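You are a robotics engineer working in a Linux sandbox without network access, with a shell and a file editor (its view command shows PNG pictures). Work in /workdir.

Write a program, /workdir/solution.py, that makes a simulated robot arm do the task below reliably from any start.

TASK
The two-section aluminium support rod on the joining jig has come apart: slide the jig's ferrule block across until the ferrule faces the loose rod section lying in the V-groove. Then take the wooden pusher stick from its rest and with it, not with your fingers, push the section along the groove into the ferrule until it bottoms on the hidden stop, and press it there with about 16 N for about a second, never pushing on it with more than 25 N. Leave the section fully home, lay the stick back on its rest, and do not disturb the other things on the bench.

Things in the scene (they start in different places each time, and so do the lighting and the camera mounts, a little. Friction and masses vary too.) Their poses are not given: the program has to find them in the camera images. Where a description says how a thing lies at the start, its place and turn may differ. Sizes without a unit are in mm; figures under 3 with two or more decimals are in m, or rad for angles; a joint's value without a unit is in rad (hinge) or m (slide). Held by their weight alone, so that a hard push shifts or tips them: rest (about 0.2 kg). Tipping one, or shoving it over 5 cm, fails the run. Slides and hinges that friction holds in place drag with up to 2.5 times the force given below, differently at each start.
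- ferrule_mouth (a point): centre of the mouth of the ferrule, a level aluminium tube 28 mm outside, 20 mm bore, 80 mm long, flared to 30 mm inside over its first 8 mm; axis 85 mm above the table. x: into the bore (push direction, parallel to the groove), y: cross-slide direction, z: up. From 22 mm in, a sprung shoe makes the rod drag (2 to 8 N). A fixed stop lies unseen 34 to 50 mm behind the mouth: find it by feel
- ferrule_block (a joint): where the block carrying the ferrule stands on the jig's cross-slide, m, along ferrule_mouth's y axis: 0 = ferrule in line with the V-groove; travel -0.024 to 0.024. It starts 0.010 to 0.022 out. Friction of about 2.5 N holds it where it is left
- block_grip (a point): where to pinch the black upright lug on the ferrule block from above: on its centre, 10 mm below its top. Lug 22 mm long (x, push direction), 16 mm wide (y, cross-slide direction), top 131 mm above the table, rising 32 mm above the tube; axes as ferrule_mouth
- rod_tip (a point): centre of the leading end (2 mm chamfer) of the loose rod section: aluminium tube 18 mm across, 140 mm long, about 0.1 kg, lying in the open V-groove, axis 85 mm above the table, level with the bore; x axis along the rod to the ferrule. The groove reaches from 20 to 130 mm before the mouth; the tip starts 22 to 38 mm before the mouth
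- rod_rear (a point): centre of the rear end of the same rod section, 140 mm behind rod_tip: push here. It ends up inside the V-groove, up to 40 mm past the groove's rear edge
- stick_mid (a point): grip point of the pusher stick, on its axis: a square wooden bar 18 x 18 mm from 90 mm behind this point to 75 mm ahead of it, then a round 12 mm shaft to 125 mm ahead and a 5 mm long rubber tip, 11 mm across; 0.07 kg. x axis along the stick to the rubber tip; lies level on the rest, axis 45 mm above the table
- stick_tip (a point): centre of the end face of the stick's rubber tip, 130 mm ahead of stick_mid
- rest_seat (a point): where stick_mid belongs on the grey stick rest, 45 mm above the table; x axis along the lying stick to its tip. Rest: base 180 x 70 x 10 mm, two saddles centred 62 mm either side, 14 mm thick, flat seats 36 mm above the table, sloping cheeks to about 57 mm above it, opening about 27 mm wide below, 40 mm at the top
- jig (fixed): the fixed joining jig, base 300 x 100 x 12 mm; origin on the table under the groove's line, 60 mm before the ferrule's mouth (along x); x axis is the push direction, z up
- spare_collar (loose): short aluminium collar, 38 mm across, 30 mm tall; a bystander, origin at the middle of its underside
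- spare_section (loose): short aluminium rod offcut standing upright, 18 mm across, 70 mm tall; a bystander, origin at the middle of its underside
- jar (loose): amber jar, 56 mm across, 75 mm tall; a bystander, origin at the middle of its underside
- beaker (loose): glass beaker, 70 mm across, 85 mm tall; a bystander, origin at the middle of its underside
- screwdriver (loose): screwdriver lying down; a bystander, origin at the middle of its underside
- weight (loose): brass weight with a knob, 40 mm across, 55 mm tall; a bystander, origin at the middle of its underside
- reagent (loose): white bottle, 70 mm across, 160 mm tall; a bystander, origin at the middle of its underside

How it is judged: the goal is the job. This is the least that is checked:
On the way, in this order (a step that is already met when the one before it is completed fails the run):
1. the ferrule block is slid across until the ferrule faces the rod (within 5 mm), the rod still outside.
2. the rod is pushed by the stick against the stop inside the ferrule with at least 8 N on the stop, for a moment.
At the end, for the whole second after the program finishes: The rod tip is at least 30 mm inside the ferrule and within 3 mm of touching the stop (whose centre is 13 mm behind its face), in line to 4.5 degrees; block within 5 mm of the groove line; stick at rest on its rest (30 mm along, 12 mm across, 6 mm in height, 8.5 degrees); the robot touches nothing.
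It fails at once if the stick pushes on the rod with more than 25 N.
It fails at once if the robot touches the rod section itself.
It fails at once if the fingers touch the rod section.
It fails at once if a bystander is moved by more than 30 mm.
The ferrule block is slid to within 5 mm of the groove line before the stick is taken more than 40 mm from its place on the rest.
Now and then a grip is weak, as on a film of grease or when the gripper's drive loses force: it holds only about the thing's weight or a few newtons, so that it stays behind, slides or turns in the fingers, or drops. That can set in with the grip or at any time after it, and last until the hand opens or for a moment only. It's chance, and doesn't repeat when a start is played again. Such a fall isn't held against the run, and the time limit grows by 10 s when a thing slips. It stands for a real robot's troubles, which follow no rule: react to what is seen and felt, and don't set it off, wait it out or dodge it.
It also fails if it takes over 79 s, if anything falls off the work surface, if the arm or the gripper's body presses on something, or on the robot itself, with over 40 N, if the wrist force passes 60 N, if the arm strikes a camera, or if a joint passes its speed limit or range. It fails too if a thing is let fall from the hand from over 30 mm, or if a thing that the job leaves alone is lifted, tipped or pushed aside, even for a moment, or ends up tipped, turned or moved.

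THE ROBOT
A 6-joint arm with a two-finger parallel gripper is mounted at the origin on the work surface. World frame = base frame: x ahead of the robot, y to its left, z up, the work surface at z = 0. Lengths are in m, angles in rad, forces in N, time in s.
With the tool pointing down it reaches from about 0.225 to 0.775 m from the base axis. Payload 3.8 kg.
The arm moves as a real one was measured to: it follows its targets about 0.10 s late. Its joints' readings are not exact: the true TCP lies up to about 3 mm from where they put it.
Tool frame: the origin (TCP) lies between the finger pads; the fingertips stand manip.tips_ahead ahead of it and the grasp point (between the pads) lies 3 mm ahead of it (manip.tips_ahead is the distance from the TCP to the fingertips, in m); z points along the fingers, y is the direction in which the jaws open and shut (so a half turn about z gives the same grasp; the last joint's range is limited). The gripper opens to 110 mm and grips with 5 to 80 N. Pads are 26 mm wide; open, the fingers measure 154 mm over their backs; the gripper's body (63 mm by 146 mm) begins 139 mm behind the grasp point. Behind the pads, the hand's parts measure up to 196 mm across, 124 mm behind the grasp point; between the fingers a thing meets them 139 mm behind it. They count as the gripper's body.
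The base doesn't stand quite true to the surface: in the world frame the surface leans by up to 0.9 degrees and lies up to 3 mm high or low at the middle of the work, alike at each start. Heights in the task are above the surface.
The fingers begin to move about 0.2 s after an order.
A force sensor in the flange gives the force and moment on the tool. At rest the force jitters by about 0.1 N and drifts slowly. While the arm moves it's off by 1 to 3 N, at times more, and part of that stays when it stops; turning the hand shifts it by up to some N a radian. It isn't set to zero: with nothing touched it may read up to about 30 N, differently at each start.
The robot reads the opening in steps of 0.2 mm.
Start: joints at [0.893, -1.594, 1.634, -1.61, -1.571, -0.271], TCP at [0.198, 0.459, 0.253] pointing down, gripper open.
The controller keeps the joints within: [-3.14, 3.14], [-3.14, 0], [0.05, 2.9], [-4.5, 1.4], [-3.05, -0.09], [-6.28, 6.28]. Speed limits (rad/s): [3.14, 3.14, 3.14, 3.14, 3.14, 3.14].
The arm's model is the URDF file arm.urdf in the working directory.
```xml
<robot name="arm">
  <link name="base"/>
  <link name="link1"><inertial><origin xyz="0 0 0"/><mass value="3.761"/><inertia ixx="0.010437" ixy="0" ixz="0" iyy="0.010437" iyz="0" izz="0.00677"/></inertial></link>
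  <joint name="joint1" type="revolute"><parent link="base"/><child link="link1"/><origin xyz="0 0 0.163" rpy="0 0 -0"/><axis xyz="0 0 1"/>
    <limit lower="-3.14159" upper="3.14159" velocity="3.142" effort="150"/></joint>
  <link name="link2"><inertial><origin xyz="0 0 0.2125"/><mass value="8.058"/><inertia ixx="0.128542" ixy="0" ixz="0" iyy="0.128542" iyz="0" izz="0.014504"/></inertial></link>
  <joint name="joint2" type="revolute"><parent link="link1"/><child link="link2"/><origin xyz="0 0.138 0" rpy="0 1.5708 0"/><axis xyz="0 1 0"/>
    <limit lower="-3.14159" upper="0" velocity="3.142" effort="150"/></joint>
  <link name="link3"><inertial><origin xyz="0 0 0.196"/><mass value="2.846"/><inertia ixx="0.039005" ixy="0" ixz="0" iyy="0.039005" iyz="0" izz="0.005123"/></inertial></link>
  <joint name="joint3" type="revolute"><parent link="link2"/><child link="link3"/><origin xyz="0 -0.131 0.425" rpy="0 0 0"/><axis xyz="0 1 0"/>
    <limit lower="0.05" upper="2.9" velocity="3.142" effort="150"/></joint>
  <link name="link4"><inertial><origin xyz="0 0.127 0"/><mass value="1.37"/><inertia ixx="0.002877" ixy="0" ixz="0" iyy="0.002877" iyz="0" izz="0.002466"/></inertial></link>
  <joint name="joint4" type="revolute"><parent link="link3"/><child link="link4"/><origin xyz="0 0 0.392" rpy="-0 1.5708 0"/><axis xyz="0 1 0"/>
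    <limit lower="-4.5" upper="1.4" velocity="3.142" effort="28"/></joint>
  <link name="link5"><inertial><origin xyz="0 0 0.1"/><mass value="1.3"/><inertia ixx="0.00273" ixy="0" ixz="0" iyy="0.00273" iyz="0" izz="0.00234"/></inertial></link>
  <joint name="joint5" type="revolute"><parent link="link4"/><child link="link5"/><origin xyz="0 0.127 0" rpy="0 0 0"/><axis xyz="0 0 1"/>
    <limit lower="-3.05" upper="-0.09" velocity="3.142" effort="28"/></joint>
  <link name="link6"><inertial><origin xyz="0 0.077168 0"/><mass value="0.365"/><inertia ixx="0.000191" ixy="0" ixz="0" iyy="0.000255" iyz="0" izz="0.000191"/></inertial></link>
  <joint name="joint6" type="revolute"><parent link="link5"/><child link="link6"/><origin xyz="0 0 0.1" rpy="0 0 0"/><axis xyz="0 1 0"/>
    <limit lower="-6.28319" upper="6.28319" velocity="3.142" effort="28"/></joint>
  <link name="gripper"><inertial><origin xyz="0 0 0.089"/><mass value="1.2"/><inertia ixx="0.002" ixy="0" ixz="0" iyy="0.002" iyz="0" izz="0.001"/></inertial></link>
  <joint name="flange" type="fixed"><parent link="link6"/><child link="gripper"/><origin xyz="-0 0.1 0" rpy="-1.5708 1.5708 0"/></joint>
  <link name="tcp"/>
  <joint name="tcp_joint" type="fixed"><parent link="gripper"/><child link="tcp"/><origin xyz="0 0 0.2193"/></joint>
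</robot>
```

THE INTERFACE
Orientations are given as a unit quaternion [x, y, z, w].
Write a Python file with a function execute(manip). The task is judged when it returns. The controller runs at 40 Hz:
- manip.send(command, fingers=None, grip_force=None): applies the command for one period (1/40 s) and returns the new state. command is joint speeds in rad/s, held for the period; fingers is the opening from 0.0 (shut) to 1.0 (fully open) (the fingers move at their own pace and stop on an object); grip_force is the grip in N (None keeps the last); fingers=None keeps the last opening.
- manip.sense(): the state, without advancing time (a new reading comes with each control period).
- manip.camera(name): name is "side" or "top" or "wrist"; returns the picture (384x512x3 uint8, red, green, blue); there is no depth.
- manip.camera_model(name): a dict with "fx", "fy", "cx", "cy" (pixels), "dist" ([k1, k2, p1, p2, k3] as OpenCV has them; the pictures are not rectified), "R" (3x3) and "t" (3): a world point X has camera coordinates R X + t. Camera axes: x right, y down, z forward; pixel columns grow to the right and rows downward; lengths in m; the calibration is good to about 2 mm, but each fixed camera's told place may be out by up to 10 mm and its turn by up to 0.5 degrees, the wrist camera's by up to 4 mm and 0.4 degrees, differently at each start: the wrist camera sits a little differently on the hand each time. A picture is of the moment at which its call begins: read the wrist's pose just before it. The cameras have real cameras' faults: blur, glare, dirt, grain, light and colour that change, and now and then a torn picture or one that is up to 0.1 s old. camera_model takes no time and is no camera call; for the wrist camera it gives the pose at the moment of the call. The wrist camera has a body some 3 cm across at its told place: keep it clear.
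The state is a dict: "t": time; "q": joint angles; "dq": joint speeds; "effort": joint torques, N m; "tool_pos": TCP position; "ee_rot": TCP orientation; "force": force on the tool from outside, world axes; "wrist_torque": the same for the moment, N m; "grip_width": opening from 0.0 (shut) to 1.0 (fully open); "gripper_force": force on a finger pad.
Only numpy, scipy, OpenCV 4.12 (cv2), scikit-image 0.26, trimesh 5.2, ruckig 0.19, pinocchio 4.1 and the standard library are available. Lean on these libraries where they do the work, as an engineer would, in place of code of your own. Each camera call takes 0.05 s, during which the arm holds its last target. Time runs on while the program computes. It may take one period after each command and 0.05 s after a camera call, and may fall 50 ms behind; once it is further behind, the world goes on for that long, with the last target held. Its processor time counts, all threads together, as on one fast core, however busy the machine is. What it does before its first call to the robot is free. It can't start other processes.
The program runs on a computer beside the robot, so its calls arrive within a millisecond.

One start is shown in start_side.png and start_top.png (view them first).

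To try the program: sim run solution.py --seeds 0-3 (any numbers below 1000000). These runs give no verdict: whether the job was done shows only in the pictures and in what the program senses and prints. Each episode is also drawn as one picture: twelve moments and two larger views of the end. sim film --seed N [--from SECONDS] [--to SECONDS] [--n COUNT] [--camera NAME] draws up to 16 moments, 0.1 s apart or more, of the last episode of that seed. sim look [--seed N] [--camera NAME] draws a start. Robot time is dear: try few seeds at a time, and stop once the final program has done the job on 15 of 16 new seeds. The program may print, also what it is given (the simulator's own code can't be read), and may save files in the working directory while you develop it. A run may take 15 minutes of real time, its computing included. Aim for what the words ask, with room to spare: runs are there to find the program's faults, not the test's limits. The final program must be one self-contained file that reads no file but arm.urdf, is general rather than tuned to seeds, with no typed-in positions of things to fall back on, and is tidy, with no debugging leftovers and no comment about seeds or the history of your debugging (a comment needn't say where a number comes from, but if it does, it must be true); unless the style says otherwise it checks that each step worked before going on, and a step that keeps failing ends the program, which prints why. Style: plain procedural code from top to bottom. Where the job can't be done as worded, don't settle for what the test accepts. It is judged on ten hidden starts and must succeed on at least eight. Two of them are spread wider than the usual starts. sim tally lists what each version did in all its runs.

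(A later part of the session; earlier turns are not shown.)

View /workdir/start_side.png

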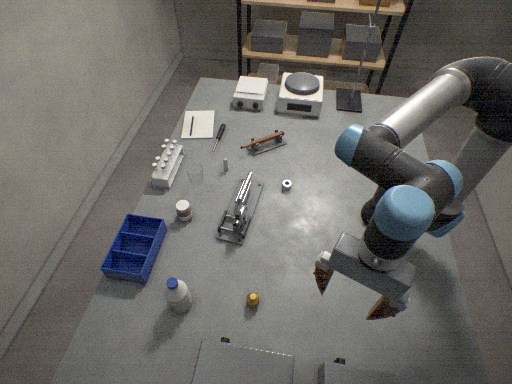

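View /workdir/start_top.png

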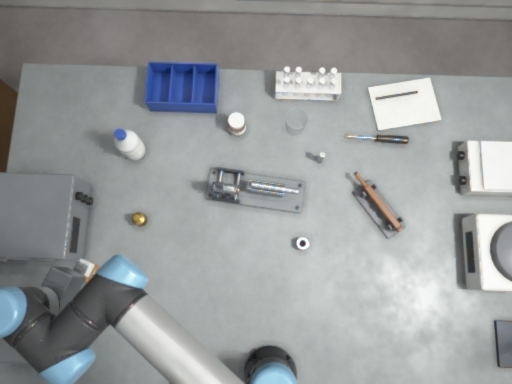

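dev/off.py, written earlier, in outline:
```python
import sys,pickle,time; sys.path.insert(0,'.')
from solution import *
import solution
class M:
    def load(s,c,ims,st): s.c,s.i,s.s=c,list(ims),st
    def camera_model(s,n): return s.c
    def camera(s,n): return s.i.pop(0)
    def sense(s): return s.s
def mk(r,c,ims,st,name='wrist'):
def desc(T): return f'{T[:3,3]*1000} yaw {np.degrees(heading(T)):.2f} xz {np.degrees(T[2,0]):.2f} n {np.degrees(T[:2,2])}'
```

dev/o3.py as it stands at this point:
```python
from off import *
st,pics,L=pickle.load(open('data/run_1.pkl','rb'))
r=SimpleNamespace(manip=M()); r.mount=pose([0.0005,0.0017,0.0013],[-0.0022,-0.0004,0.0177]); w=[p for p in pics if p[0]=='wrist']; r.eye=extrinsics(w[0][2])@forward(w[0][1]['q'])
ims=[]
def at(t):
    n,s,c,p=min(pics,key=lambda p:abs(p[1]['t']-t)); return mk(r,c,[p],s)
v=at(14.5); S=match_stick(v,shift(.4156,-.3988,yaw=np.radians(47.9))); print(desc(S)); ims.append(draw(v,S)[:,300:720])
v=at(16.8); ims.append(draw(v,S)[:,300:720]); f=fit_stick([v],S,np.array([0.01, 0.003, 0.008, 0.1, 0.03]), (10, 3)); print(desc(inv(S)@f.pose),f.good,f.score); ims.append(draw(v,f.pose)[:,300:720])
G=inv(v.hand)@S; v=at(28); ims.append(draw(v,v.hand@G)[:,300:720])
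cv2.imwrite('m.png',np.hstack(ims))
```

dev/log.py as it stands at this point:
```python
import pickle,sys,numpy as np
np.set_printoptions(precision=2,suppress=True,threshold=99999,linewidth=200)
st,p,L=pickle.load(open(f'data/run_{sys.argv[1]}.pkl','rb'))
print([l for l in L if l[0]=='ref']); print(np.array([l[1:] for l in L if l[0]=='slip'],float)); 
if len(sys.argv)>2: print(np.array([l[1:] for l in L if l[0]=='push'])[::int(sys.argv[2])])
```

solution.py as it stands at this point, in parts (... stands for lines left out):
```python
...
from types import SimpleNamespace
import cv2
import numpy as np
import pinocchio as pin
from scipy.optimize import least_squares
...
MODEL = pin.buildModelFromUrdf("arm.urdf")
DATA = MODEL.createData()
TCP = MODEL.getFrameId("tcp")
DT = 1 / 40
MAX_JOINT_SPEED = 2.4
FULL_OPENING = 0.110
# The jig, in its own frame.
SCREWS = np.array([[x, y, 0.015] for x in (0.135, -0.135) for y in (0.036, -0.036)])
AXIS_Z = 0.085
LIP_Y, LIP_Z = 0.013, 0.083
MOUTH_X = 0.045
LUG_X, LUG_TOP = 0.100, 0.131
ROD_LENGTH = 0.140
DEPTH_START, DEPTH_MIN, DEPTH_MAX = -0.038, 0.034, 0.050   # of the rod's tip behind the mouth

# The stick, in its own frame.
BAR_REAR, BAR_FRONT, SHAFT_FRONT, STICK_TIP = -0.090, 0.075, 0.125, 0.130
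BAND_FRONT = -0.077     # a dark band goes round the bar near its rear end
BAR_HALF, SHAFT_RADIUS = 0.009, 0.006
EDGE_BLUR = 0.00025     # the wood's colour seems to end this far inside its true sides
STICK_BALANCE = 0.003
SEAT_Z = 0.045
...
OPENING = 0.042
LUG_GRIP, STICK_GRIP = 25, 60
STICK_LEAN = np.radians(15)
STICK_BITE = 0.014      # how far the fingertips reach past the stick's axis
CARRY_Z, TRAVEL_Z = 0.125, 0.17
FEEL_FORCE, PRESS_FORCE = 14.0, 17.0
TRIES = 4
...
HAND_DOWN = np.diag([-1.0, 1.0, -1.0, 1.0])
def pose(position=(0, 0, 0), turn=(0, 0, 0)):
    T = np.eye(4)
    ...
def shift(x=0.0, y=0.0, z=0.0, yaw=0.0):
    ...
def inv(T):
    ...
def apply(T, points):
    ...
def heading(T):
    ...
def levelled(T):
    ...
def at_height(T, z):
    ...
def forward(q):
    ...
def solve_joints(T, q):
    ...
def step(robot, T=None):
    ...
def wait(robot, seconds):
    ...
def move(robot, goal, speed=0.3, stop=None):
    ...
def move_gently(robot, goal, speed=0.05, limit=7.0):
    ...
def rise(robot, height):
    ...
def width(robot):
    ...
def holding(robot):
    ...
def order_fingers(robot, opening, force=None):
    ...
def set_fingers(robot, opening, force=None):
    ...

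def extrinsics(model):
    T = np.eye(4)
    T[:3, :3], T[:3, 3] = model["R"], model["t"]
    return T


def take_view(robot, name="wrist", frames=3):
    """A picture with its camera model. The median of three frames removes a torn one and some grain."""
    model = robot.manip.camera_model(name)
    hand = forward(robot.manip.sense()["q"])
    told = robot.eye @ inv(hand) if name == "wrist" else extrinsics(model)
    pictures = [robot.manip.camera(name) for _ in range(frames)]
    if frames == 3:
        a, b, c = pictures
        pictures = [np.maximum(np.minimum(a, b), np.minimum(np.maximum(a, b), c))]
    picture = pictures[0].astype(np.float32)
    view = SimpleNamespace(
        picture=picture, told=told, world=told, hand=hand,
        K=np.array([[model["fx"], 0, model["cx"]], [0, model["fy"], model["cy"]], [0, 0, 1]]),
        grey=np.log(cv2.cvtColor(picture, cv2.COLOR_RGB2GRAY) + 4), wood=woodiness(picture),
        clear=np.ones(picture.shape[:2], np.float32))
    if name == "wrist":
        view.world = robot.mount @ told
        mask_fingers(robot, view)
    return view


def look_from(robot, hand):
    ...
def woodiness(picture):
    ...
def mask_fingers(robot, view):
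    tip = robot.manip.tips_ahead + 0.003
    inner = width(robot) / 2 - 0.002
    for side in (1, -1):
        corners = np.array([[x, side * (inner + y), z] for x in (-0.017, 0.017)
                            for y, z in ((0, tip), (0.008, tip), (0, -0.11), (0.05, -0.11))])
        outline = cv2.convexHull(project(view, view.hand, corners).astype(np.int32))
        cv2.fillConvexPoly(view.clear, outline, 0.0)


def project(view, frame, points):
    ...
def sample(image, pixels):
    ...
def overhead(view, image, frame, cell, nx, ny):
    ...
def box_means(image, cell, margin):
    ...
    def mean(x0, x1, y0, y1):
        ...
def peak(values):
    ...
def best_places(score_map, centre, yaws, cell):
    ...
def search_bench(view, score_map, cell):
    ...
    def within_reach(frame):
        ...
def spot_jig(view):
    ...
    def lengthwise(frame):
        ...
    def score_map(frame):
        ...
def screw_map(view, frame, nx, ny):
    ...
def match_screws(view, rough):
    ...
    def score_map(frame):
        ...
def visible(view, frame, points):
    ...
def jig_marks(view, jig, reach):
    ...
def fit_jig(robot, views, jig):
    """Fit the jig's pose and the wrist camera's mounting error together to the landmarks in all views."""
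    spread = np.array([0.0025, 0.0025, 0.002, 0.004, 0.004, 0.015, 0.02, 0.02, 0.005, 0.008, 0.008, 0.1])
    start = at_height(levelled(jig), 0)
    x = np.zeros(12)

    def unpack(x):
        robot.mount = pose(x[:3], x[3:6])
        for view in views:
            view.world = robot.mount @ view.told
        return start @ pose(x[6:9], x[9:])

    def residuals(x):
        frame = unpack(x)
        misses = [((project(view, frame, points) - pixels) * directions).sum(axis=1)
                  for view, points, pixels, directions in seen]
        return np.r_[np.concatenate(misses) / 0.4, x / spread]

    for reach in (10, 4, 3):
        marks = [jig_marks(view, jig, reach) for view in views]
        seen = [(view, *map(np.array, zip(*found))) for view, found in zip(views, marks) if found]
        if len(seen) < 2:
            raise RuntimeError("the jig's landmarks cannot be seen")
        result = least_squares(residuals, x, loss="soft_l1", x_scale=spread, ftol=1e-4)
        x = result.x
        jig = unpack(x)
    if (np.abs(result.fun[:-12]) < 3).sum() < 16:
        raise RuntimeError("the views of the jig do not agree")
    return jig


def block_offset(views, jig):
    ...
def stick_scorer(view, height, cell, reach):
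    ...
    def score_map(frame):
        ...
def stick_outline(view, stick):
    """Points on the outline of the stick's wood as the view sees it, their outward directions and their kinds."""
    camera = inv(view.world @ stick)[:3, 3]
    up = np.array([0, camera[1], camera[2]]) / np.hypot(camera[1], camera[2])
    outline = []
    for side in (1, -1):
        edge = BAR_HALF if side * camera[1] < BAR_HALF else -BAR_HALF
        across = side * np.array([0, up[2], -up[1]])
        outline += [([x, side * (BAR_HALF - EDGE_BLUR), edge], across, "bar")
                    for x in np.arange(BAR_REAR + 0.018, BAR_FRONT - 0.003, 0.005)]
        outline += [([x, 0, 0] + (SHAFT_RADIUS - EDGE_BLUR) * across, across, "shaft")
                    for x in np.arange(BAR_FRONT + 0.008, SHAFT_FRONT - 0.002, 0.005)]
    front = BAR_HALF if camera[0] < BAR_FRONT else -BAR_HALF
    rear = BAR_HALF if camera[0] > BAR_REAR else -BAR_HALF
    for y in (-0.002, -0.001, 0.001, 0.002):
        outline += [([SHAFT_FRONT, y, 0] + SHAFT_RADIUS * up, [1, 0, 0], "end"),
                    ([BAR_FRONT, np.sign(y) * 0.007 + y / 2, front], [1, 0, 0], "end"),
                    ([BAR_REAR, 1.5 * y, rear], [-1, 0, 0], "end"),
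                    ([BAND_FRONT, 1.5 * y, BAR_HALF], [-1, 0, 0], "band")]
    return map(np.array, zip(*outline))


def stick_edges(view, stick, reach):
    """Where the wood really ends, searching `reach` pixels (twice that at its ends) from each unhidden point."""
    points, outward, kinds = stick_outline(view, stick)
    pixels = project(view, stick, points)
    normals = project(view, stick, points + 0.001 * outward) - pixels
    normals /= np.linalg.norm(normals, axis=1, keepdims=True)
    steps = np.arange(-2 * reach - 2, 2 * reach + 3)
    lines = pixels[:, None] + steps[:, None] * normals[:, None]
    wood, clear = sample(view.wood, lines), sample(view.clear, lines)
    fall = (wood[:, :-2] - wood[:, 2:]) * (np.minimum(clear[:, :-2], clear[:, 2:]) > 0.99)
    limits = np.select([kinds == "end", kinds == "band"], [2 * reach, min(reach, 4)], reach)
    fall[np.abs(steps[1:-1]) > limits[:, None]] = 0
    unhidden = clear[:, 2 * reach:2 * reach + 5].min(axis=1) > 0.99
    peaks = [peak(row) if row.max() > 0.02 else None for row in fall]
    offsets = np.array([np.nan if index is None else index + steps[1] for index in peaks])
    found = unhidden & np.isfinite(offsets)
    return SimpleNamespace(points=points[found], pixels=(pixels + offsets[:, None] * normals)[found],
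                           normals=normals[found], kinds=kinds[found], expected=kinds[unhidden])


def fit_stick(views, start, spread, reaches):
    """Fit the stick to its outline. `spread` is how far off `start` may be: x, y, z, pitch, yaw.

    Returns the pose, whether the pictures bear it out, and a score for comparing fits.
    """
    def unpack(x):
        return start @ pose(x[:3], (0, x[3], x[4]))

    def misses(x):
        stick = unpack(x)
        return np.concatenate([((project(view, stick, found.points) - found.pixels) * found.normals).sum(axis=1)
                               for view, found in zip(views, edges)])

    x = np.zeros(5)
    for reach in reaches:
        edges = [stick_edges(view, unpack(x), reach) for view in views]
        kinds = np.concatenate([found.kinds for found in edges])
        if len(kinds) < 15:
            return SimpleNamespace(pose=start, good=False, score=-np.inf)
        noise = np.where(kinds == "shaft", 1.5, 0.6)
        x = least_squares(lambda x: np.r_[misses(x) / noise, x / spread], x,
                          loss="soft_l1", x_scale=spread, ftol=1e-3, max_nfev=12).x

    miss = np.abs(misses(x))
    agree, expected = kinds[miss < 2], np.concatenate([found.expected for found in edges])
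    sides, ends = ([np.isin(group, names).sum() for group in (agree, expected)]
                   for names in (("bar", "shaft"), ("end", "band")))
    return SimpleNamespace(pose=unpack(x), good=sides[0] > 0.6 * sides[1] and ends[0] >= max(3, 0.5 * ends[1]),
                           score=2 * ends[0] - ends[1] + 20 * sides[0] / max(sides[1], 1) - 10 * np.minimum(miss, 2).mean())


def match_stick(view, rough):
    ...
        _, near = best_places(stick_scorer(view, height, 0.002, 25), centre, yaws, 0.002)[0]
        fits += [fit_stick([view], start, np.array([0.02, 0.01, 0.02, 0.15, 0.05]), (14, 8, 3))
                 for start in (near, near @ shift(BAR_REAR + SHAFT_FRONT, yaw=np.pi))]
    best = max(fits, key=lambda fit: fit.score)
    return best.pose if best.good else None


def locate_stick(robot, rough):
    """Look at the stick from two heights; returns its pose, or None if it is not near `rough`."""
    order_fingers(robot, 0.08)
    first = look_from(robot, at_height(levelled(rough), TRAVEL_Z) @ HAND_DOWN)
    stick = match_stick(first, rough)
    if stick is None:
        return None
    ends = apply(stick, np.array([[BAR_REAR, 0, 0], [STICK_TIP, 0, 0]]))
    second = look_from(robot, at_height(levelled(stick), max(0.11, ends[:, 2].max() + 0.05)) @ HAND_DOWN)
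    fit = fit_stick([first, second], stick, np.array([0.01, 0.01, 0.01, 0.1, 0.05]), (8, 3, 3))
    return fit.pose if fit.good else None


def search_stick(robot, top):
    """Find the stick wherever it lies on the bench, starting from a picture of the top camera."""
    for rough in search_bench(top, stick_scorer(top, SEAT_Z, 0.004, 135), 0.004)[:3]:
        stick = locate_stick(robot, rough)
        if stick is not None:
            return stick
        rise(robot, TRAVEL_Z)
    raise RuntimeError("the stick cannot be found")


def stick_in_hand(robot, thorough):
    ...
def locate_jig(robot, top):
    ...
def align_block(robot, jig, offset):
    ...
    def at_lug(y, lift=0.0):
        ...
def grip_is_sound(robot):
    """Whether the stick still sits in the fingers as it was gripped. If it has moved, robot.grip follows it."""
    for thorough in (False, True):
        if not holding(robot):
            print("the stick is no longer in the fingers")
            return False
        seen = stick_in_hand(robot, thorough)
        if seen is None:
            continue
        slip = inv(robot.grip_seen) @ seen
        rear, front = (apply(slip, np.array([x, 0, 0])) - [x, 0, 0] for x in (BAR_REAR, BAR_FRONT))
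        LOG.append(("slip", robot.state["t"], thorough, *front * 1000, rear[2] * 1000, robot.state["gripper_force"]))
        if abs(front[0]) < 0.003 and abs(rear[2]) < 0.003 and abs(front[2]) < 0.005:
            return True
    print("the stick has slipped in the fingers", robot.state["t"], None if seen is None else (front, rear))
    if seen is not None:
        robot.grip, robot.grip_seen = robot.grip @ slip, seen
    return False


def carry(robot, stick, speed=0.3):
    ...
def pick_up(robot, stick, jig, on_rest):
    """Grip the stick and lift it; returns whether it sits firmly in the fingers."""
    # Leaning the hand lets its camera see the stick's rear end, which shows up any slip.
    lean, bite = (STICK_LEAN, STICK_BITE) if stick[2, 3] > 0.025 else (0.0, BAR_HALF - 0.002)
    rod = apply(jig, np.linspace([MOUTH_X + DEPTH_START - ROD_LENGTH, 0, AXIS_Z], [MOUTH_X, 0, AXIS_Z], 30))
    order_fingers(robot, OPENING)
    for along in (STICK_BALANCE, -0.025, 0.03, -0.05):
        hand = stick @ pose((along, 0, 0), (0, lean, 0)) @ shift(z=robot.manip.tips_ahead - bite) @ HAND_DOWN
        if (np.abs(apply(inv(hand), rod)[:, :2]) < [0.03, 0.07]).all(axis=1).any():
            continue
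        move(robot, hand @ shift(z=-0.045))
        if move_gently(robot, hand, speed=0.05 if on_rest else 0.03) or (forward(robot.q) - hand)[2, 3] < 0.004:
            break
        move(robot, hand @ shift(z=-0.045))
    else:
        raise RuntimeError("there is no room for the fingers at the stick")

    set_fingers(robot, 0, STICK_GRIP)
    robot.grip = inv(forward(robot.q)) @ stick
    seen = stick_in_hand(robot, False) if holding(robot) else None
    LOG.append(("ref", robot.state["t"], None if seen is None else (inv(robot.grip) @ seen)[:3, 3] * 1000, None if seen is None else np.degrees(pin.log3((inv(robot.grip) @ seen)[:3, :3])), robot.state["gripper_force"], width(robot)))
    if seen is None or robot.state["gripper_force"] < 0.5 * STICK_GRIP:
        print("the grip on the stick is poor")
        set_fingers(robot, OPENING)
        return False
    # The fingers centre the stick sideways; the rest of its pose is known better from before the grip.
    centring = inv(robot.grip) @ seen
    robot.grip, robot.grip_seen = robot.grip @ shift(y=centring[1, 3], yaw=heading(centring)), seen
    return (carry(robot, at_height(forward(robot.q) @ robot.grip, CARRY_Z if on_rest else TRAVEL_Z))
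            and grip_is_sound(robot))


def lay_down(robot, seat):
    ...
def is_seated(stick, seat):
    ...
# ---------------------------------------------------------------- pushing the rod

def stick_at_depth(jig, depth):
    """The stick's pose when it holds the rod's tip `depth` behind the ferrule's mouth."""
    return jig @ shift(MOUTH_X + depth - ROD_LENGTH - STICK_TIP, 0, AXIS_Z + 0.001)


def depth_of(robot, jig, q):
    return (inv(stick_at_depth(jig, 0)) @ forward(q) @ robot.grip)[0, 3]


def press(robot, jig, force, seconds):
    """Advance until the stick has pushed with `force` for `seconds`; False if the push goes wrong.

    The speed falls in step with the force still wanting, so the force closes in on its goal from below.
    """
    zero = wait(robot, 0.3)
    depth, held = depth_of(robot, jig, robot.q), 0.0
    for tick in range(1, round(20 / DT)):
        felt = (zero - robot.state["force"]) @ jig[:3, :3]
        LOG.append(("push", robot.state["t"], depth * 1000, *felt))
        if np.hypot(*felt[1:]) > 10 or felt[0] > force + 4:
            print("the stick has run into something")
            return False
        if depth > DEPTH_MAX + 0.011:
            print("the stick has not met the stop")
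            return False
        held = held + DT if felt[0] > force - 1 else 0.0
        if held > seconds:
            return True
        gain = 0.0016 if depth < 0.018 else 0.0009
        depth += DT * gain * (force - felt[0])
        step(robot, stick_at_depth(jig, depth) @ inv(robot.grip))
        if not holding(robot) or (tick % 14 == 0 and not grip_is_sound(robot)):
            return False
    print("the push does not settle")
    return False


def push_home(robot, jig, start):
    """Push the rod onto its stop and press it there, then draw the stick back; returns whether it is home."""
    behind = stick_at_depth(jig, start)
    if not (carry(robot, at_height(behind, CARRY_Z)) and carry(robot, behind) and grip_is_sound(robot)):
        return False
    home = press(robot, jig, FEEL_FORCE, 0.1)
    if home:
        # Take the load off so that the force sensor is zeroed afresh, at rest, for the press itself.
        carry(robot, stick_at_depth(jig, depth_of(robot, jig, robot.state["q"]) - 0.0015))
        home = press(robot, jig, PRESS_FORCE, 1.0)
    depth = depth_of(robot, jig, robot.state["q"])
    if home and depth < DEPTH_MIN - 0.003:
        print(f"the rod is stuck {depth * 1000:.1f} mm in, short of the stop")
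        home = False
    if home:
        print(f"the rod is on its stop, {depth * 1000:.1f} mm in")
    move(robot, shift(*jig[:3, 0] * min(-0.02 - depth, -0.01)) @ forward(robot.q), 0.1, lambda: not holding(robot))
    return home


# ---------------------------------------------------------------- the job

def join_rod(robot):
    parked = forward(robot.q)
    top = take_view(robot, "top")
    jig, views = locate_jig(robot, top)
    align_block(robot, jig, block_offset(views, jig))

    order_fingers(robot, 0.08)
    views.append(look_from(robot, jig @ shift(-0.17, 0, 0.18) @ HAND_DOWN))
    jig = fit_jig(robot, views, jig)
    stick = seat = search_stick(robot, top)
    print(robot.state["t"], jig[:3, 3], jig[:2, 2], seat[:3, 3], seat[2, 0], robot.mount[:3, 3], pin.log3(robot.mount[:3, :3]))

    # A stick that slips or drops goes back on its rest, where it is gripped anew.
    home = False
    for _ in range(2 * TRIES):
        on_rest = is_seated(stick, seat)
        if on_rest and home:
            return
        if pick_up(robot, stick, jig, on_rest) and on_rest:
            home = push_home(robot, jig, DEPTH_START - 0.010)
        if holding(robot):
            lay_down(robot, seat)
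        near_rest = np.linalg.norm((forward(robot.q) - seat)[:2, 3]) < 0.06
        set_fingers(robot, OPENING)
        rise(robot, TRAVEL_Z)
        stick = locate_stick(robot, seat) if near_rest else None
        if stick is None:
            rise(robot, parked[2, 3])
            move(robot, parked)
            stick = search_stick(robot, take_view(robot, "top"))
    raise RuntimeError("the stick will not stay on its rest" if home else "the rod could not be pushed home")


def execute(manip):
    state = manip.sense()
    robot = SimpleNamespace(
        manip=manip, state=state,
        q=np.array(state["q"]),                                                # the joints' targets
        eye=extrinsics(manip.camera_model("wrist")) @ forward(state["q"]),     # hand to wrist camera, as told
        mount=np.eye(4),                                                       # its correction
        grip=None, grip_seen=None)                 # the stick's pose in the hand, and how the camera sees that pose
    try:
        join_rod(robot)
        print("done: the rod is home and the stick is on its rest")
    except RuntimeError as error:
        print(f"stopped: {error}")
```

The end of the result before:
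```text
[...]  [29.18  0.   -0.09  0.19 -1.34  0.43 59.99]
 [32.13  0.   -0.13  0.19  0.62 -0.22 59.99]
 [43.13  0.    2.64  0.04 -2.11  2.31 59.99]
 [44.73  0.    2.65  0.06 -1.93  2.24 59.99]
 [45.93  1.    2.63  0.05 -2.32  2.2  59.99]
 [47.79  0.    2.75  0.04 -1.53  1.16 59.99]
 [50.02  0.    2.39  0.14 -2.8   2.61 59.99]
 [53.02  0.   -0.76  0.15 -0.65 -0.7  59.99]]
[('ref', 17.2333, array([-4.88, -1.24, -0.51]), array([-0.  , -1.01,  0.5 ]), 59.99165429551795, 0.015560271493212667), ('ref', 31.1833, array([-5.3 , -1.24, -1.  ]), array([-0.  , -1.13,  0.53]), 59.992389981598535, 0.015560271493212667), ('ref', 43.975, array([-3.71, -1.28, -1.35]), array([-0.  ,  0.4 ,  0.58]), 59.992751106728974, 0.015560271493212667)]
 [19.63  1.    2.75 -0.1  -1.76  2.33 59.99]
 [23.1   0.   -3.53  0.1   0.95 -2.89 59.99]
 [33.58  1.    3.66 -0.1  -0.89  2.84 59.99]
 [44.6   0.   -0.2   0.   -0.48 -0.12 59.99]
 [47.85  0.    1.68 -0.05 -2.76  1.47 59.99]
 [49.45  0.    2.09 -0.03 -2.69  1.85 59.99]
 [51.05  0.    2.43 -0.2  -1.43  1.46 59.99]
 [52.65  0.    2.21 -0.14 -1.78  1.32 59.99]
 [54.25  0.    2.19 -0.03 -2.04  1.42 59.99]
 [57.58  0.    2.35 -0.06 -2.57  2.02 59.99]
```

```bash
cd /workdir; cat > dev/o3.py <<'E'
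from off import *
ims=[]
for run,mt,ts in ((5,([-0.0042,0.0003,0.001],[-0.0012,-0.0013,0.0136]),(17,19.6,20.5,33.4)),(2,([-0.0013,-0.0017,0.0006],[-0.0017,-0.0012,0.0145]),(17,26)),(4,([-0.0003,-0.0047,0.0003],[-0.0008,-0.0004,0.0209]),(17,22.3,44))):
    st,pics,L=pickle.load(open(f'data/run_{run}.pkl','rb'))
    r=SimpleNamespace(manip=M()); r.mount=pose(*mt); w=[p for p in pics if p[0]=='wrist']; r.eye=extrinsics(w[0][2])@forward(w[0][1]['q'])
    G=inv(pose((.003,0,0),(0,STICK_LEAN,0))@shift(z=.008)@HAND_DOWN)
    for t in ts:
        n,s,c,p=min(pics,key=lambda p:abs(p[1]['t']-t)); v=mk(r,c,[p],s)
        f=fit_stick([v],v.hand@G,np.array([0.01, 0.003, 0.008, 0.1, 0.03]), (10, 3))
        nw=v.wood/np.exp(v.grey-np.median(v.grey))
        g=lambda a:cv2.cvtColor(cv2.resize(np.clip(a*500,0,255).astype('u1'),None,fx=2,fy=2,interpolation=cv2.INTER_CUBIC),cv2.COLOR_GRAY2BGR)[150:300,410:630]
        ims.append(np.vstack([draw(v,f.pose)[:,410:630],g(v.wood),g(nw)]))
cv2.imwrite('m.png',np.hstack(ims))
E
python3 dev/o3.py
```

View /workdir/m.png

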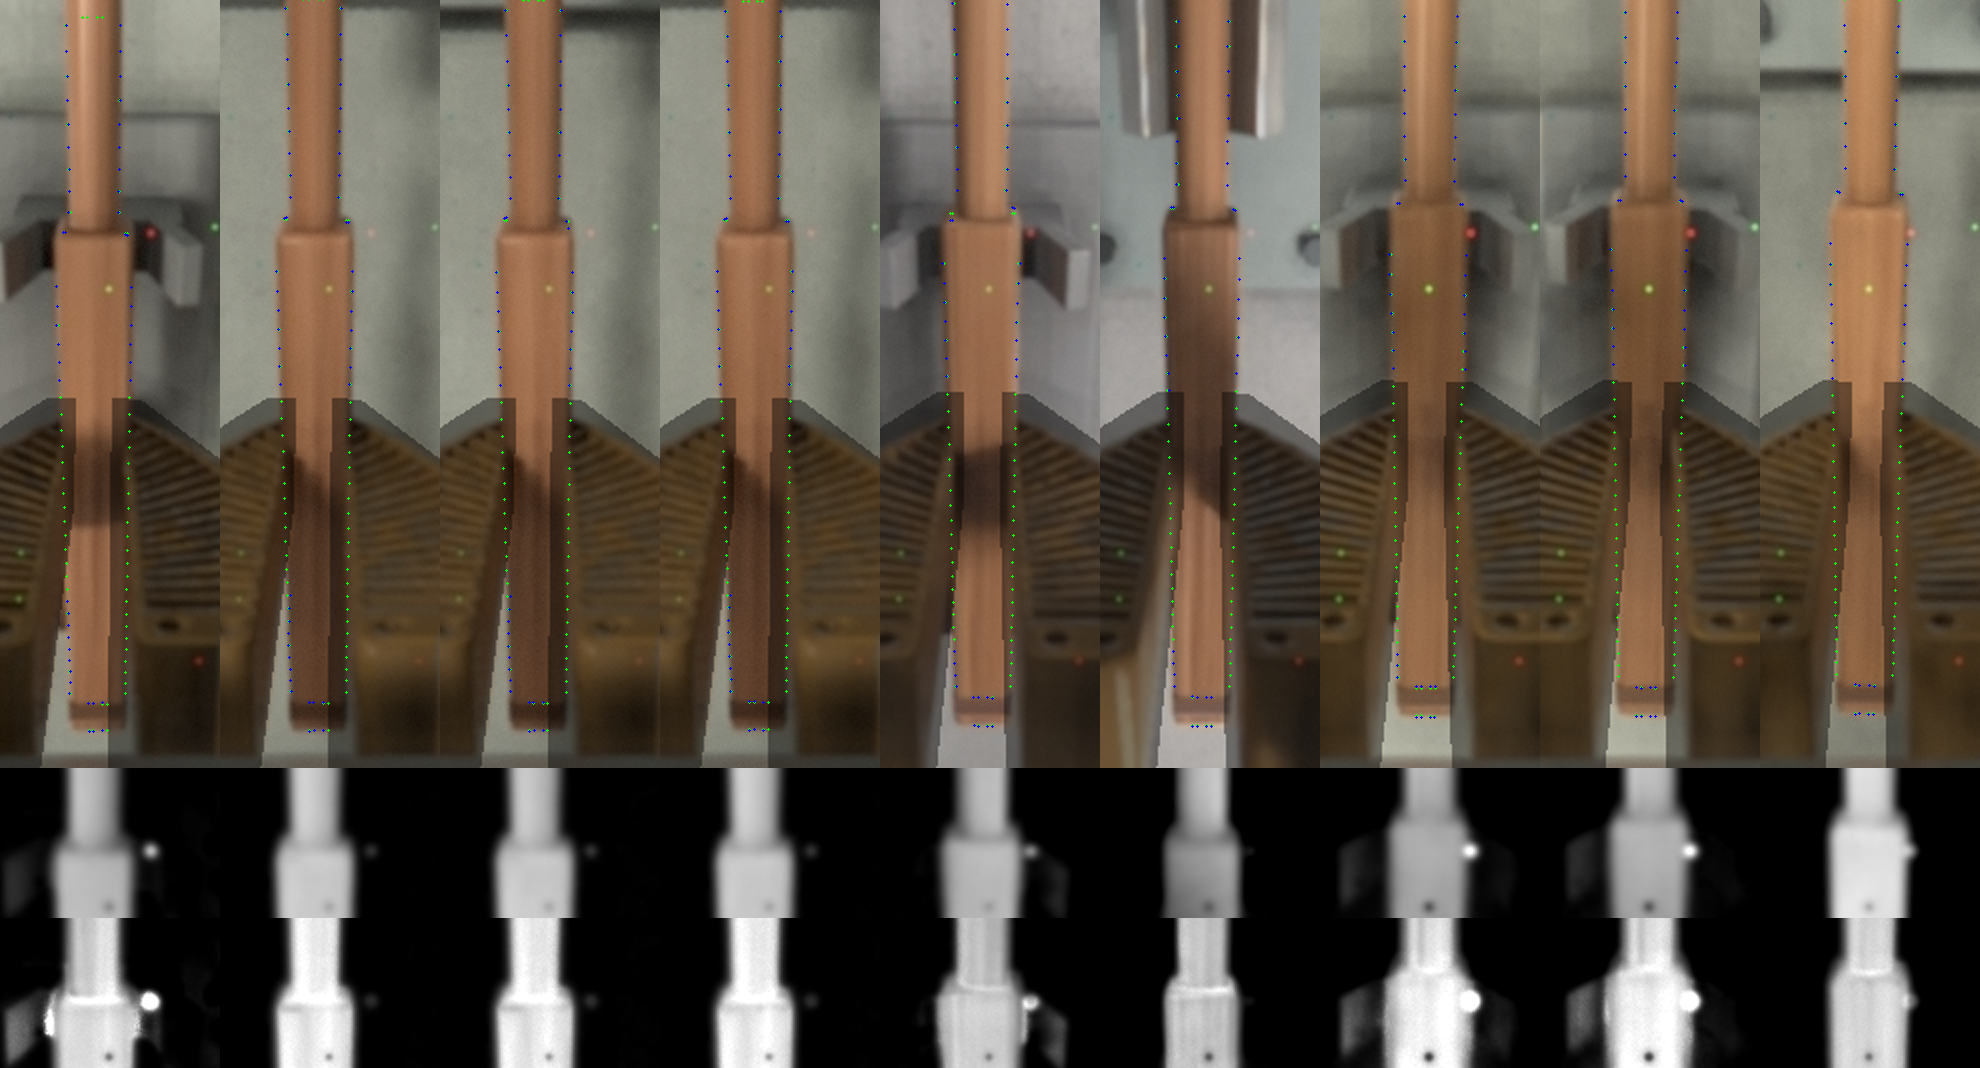

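```bash
cd /workdir; cat > dev/o4.py <<'E'
from off import *
def views(run):
    st,pics,L=pickle.load(open(f'data/run_{run}.pkl','rb'))
    w=[p for p in pics if p[0]=='wrist']; r=SimpleNamespace(manip=M(),mount=np.eye(4)); r.eye=extrinsics(w[0][2])@forward(w[0][1]['q'])
    g=lambda i:mk(r,w[3*i][2],[p[3] for p in w[3*i:3*i+3]],w[3*i][1])
    top=mk(r,pics[0][2],[p[3] for p in pics[:3]],pics[0][1],'top')
    V=[g(i) for i in (0,1,2,4)]; jig=fit_jig(r,V,match_screws(V[0],spot_jig(top)[0])); return r,jig,[g(5),g(6)]
if __name__=='__main__':
  for run in range(6):
    r,jig,W=views(run); S=match_stick(W[0],W[1].hand@HAND_DOWN); S=levelled(S)
    p=-jig[2,0]*np.cos(heading(S)-heading(jig))
    f=fit_stick(W,S@pose(turn=(0,p,0)),np.array([.01,.01,.01,1e-5,.05]),(8,3,3)); f2=fit_stick(W,S,np.array([.01,.01,.01,.1,.05]),(8,3,3))
    print(run,desc(f.pose),'free',np.degrees(f2.pose[2,0]).round(2),(f2.pose[2,3]*1000).round(1))
    for v in W:
        e=stick_edges(v,f.pose,3); m=((e.pixels-project(v,f.pose,e.points))*e.normals).sum(1)
        print('   ',np.array([m[k].mean() for k in (e.kinds=='bar',e.kinds=='shaft',*[e.points[:,0]==x for x in (SHAFT_FRONT,BAR_FRONT,BAND_FRONT,BAR_REAR)])]))
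E
python3 dev/o4.py
```

```text
0 [ 466.45 -203.62   42.14] yaw 53.44 xz -0.31 n [0.19 0.25] free 1.21 43.2
    [-0.07 -0.17  0.41 -2.21 -0.14  0.18]
    [ 0.25 -0.2   0.3  -0.69 -0.29 -0.25]
1 [ 415.7  -398.72   42.45] yaw 47.77 xz -0.34 n [0.23 0.25] free 1.78 44.0
    [ 0.19 -0.18 -0.16 -1.31 -0.42  0.49]
    [ 0.11 -0.01  0.69 -0.24  0.   -0.39]
2 [ 501.2  -380.94   43.4 ] yaw 54.89 xz -0.43 n [0.25 0.35] free 1.23 44.6
    [ 0.33 -0.37 -0.19 -1.04 -0.51  0.22]
    [ 0.23  0.24  0.87 -0.41 -0.05 -0.24]
3 [ 414.47 -242.11   44.9 ] yaw 36.77 xz -0.40 n [0.32 0.24] free 2.63 46.8
    [ 0.31 -0.21 -0.21 -1.34  0.3  -0.66]
    [ 0.56 -0.16  0.77 -0.8  -0.31 -0.22]
4 [ 451.8  -413.86   44.63] yaw 30.06 xz -0.19 n [0.17 0.1 ] free 2.15 46.0
    [ 0.21 -0.26  0.25 -1.36 -0.18  0.1 ]
    [ 0.29 -0.1   0.51 -1.34 -0.81  0.04]
5 [ 486.3  -398.67   40.07] yaw 19.08 xz -0.18 n [0.17 0.06] free 0.73 40.7
    [ 0.01 -0.23 -0.29 -0.86 -0.88  0.69]
    [-0.25  0.09  0.95  0.2   0.16 -0.07]
```

```bash
cd /workdir; python3 - <<'E'
s=open('solution.py').read()
def rep(a,b):
    global s
    assert s.count(a)==1,(s.count(a),a); s=s.replace(a,b)
rep('''    front = BAR_HALF if camera[0] < BAR_FRONT else -BAR_HALF
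''','')
rep('''([BAR_FRONT, np.sign(y) * 0.007 + y / 2, front], [1, 0, 0], "end")''','''([BAR_FRONT - 0.001, np.sign(y) * 0.007 + y / 2, 0], [1, 0, 0], "shoulder")''')
rep('''np.select([kinds == "end", kinds == "band"]''','''np.select([np.isin(kinds, ("end", "shoulder")), kinds == "band"]''')
rep('''np.where(kinds == "shaft", 1.5, 0.6)''','''np.where(np.isin(kinds, ("shaft", "shoulder")), 1.5, 0.6)''')
rep('''    miss = np.abs(misses(x))
    agree, expected = kinds[miss < 2],''','''    miss = np.abs(misses(x) / noise)
    agree, expected = kinds[miss < 3],''')
rep('''("end", "band")))''','''("end", "shoulder", "band")))''')
rep("10 * np.minimum(miss, 2).mean()","6 * np.minimum(miss, 3).mean()")
# twist of the hand
rep('''        view.world = robot.mount @ told
''','''        view.world = wrist_camera(robot, hand)
''')
rep('''    told = robot.eye @ inv(hand) if name == "wrist" else extrinsics(model)
''','')
rep("told=told, world=told,","world=extrinsics(model),")
rep('''def take_view(''','''def wrist_camera(robot, hand):
    """World to wrist camera, with the camera's mounting and the hand's true turn about its axis allowed for."""
    return robot.mount @ robot.eye @ inv(hand @ robot.twist)


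def take_view(''')
rep("project(view, view.hand, corners)","project(view, view.hand @ robot.twist, corners)")
rep('''    spread = np.array([0.0025, 0.0025, 0.002, 0.004, 0.004, 0.015, 0.02, 0.02, 0.005, 0.008, 0.008, 0.1])
''','''    spread = np.r_[0.0025, 0.0025, 0.002, 0.004, 0.004, 0.004,     # camera's mounting: shift and turn
                   0.015,                                          # hand's twist
                   0.02, 0.02, 0.008, 0.007, 0.01, 0.1]            # jig: shift and turn
''')
rep("x = np.zeros(12)","x = np.zeros(len(spread))")
rep('''        robot.mount = pose(x[:3], x[3:6])
        for view in views:
            view.world = robot.mount @ view.told
        return start @ pose(x[6:9], x[9:])''','''        robot.mount, robot.twist = pose(x[:3], x[3:6]), shift(yaw=x[6])
        for view in views:
            view.world = wrist_camera(robot, view.hand)
        return start @ pose(x[7:10], x[10:])''')
rep("result.fun[:-12]","result.fun[:-len(x)]")
rep('''        mount=np.eye(4),                                                       # its correction
''','''        mount=np.eye(4), twist=np.eye(4),                                      # corrections, see wrist_camera
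''')
rep('''shift(z=robot.manip.tips_ahead - bite) @ HAND_DOWN
''','''shift(z=robot.manip.tips_ahead - bite) @ HAND_DOWN
        hand = hand @ inv(robot.twist)
''')
# pitch from the bench
rep("def locate_stick(robot, rough):","def locate_stick(robot, rough, jig):")
rep('''(8, 3, 3))
    return fit.pose if fit.good else None
''','''(8, 3, 3))
    if abs(fit.pose[2, 0]) < np.radians(3.5):
        # It lies flat, and the jig shows the bench's slope better than the stick does.
        pitch = -jig[2, 0] * np.cos(heading(fit.pose) - heading(jig))
        flat = levelled(fit.pose) @ pose(turn=(0, pitch, 0))
        fit = fit_stick([first, second], flat, np.array([0.01, 0.01, 0.01, 1e-5, 0.05]), (4, 3))
    return fit.pose if fit.good else None
''')
rep("def search_stick(robot, top):","def search_stick(robot, top, jig):")
rep("locate_stick(robot, rough)\n        if","locate_stick(robot, rough, jig)\n        if")
rep("search_stick(robot, top)\n","search_stick(robot, top, jig)\n")
rep("locate_stick(robot, seat)","locate_stick(robot, seat, jig)")
rep('take_view(robot, "top"))','take_view(robot, "top"), jig)')
rep('''        rear, front = (apply(slip, np.array([x, 0, 0])) - [x, 0, 0] for x in (BAR_REAR, BAR_FRONT))
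        LOG.append(("slip", robot.state["t"], thorough, *front * 1000, rear[2] * 1000, robot.state["gripper_force"]))
        if abs(front[0]) < 0.003 and abs(rear[2]) < 0.003 and abs(front[2]) < 0.005:
''','''        # The bearing of the rear end is seen sharply; the front's distance from the camera only roughly.
        before, now = (apply(robot.eye @ T, np.array([[BAR_REAR, 0, BAR_HALF], [BAR_FRONT, 0, 0]]))
                       for T in (robot.grip_seen, seen))
        swing = np.arctan2(*now[0, 1:]) - np.arctan2(*before[0, 1:])
        LOG.append(("slip", robot.state["t"], thorough, swing * 1000, *(now[1] - before[1]) * 1000, robot.state["gripper_force"]))
        if abs(swing) < 0.005 and np.linalg.norm(now[1] - before[1]) < 0.008:
''')
rep("else (front, rear))","else (swing, slip[:3, 3], pin.log3(slip[:3, :3])))")
rep('''    return (carry(robot, at_height(forward(robot.q) @ robot.grip, CARRY_Z if on_rest else TRAVEL_Z))
            and grip_is_sound(robot))
''','''    carry(robot, at_height(forward(robot.q) @ robot.grip, CARRY_Z if on_rest else TRAVEL_Z))
    return grip_is_sound(robot)
''')
a=s.index("def push_home"); b=s.index("# ---------------------------------------------------------------- the job")
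s=s[:a]+'''def push_home(robot, jig):
    """Push the rod onto its stop and press it there, then draw the stick back; returns whether it is home."""
    behind = stick_at_depth(jig, DEPTH_START - 0.010)
    carry(robot, at_height(behind, CARRY_Z))
    if not (grip_is_sound(robot) and carry(robot, behind) and grip_is_sound(robot)):
        return False

    met = press(robot, jig, FEEL_FORCE, 0.1)
    if met and depth_of(robot, jig) < DEPTH_SHOE - 0.004:
        print("the stick has caught on the groove's edge: aiming higher")
        carry(robot, stick_at_depth(jig, depth_of(robot, jig) - 0.005))
        jig = jig @ shift(z=0.0025)
        carry(robot, stick_at_depth(jig, depth_of(robot, jig)))
        met = press(robot, jig, FEEL_FORCE, 0.1)
    if met and depth_of(robot, jig) > DEPTH_SHOE - 0.004:
        # Take the load off so that the force sensor is zeroed afresh, at rest, for the press itself.
        carry(robot, stick_at_depth(jig, depth_of(robot, jig) - 0.0015))
        met = press(robot, jig, PRESS_FORCE, 1.0) and grip_is_sound(robot)

    depth = depth_of(robot, jig)
    home = met and depth > DEPTH_MIN - 0.003
    if met:
        print(f"the rod is {depth * 1000:.1f} mm in:", "on its stop" if home else "stuck short of the stop")
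    if home: PROBE(robot, jig, depth)
    move(robot, shift(*jig[:3, 0] * min(-0.02 - depth, -0.01)) @ forward(robot.q), 0.1, lambda: not holding(robot))
    return home


'''+s[b:]
rep('''def depth_of(robot, jig, q):
    return (inv(stick_at_depth(jig, 0)) @ forward(q) @ robot.grip)[0, 3]''','''def depth_of(robot, jig):
    return (inv(stick_at_depth(jig, 0)) @ forward(robot.state["q"]) @ robot.grip)[0, 3]''')
rep("depth_of(robot, jig, robot.q), 0.0","depth_of(robot, jig), 0.0")
rep("push_home(robot, jig, DEPTH_START - 0.010)","push_home(robot, jig)")
rep("DEPTH_START, DEPTH_MIN, DEPTH_MAX = -0.038, 0.034, 0.050 ","DEPTH_START, DEPTH_SHOE, DEPTH_MIN, DEPTH_MAX = -0.038, 0.022, 0.034, 0.050 ")
rep("if depth < 0.018 else","if depth < DEPTH_SHOE - 0.004 else")
rep("pin.log3(robot.mount[:3, :3]))","pin.log3(robot.mount[:3, :3]), heading(robot.twist))")
open('solution.py','w').write(s)
E
cat >> dev/wrap.py <<'E'
def PROBE(*a): pass
E
cat > dev/probe.py <<'E'
def PROBE(robot,jig,depth):
    base=stick_at_depth(jig,depth-.005)
    for d in ((0,1,0),(0,-1,0),(0,0,-1)):
        carry(robot,base); z=wait(robot,.4); d=np.array(d); out=[]
        for k in range(130):
            step(robot,base@shift(*d*k*.0001)@inv(robot.grip)); f=np.linalg.norm(robot.state['force']-z)
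            out.append(((inv(base)@forward(robot.state['q'])@robot.grip)[:3,3]@d*1000,f))
            if f>2.5: break
        print('probe',d,np.round(out[-14::2],1).tolist())
    carry(robot,base)
E
cat solution.py dev/wrap.py dev/probe.py > dev/t.py; sim run dev/t.py --seeds 40-41; for i in 6 7; do python3 dev/log.py $i | awk 'NR==1||NR%3==0'; done
```

```text
seed 40: ran (45.29 s, 0.32 s of it while the program computed)
  peaks (forces smoothed over 0.04 s; joint_speed as a share of its limit): {'wrist_N': 16.98, 'joint_speed': 0.69}
  printed:
    the ferrule is -0.7 mm from the groove's line
    14.8667 [ 0.5632  0.2331 -0.01  ] [-0.0018  0.0102] [ 0.4867 -0.3984  0.0405] -0.004984534487949165 [-0.0046  0.0004  0.0008] [-0.0009  0.0006  0.0013] -0.011949701870302311
    the rod is 50.5 mm in: on its stop
    probe [0 1 0] [[5.0, 0.5], [5.2, 0.8], [5.3, 1.2], [5.5, 1.2], [5.6, 1.7], [5.8, 1.9], [5.9, 2.4]]
    probe [ 0 -1  0] [[5.7, 0.4], [5.9, 0.2], [6.1, 0.9], [6.2, 1.2], [6.4, 1.8], [6.6, 2.1], [6.7, 2.3]]
    probe [ 0  0 -1] [[5.1, 0.4], [5.3, 0.8], [5.4, 1.1], [5.6, 1.3], [5.8, 1.8], [5.9, 1.9], [6.1, 2.4]]
    done: the rod is home and the stick is on its rest
    record 7
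seed 41: ran (41.56 s, 0.36 s of it while the program computed)
  peaks (forces smoothed over 0.04 s; joint_speed as a share of its limit): {'wrist_N': 16.94, 'joint_speed': 0.69}
  printed:
    the ferrule is 1.2 mm from the groove's line
    14.4333 [ 0.4833  0.0758 -0.0043] [0.01   0.0105] [ 0.414  -0.2417  0.0449] -0.004087696705924124 [ 0.001  -0.0056 -0.0001] [-0.0118  0.0005  0.0007] -0.015073750300639543
    the rod is 40.7 mm in: on its stop
    probe [0 1 0] [[3.7, 0.6], [3.8, 1.0], [4.0, 1.1], [4.2, 1.3], [4.3, 1.7], [4.5, 2.0], [4.6, 2.3]]
    probe [ 0 -1  0] [[3.1, 0.7], [3.3, 1.0], [3.5, 1.2], [3.7, 1.3], [3.8, 1.7], [4.0, 1.7], [4.2, 2.2]]
    probe [ 0  0 -1] [[3.1, 0.6], [3.3, 0.5], [3.5, 0.9], [3.7, 1.1], [3.9, 1.6], [4.0, 1.9], [4.2, 2.2]]
    done: the rod is home and the stick is on its rest
    record 6
seed 40 drawn, picture: /workdir/pics/film_15_40.png
seed 41 drawn, picture: /workdir/pics/film_15_41.png
2 run
[('ref', 16.6333, array([2.5 , 1.69, 3.2 ]), array([-0.  , -0.64, -0.05]), 59.9995182528437, 0.015560271493212667)]
 [18.28  0.    0.11  0.12 -0.84  1.33 60.  ]
 [19.86  0.    0.14  0.09 -0.97  1.29 60.  ]
 [21.06  0.   -0.11  0.12 -0.9   1.9  60.  ]
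 [22.26  0.    0.21  0.12 -0.93  1.7  60.  ]
 [23.46  0.   -0.44  0.13 -0.79  0.9  60.  ]
 [24.66  0.   -0.09  0.2  -0.72  0.58 60.  ]
 [26.41  0.    0.87  0.07 -1.11  2.03 60.  ]
 [27.56  0.    1.11  0.07 -1.2   2.25 60.  ]
[('ref', 17.0667, array([-1.79, -0.93,  1.25]), array([-0.  , -0.84,  0.08]), 59.99932066661131, 0.015560271493212667)]
 [19.02  0.   -0.08 -0.09 -3.73  1.6  60.  ]
 [20.62  0.   -0.03 -0.08 -3.61  0.77 60.  ]
 [21.82  0.    0.11 -0.08 -3.59  0.65 60.  ]
 [23.02  0.   -0.19 -0.1  -3.79  0.62 60.  ]
 [24.22  0.   -0.11 -0.07 -3.35  0.76 60.  ]
 [25.42  0.    0.03 -0.16 -3.52  0.17 60.  ]
 [26.62  0.   -0.07 -0.19 -3.52  0.22 60.  ]
 [28.57  0.   -0.11 -0.16 -3.35  0.14 60.  ]
 [37.89  0.   -0.33 -0.08 -3.65  0.96 60.  ]
```

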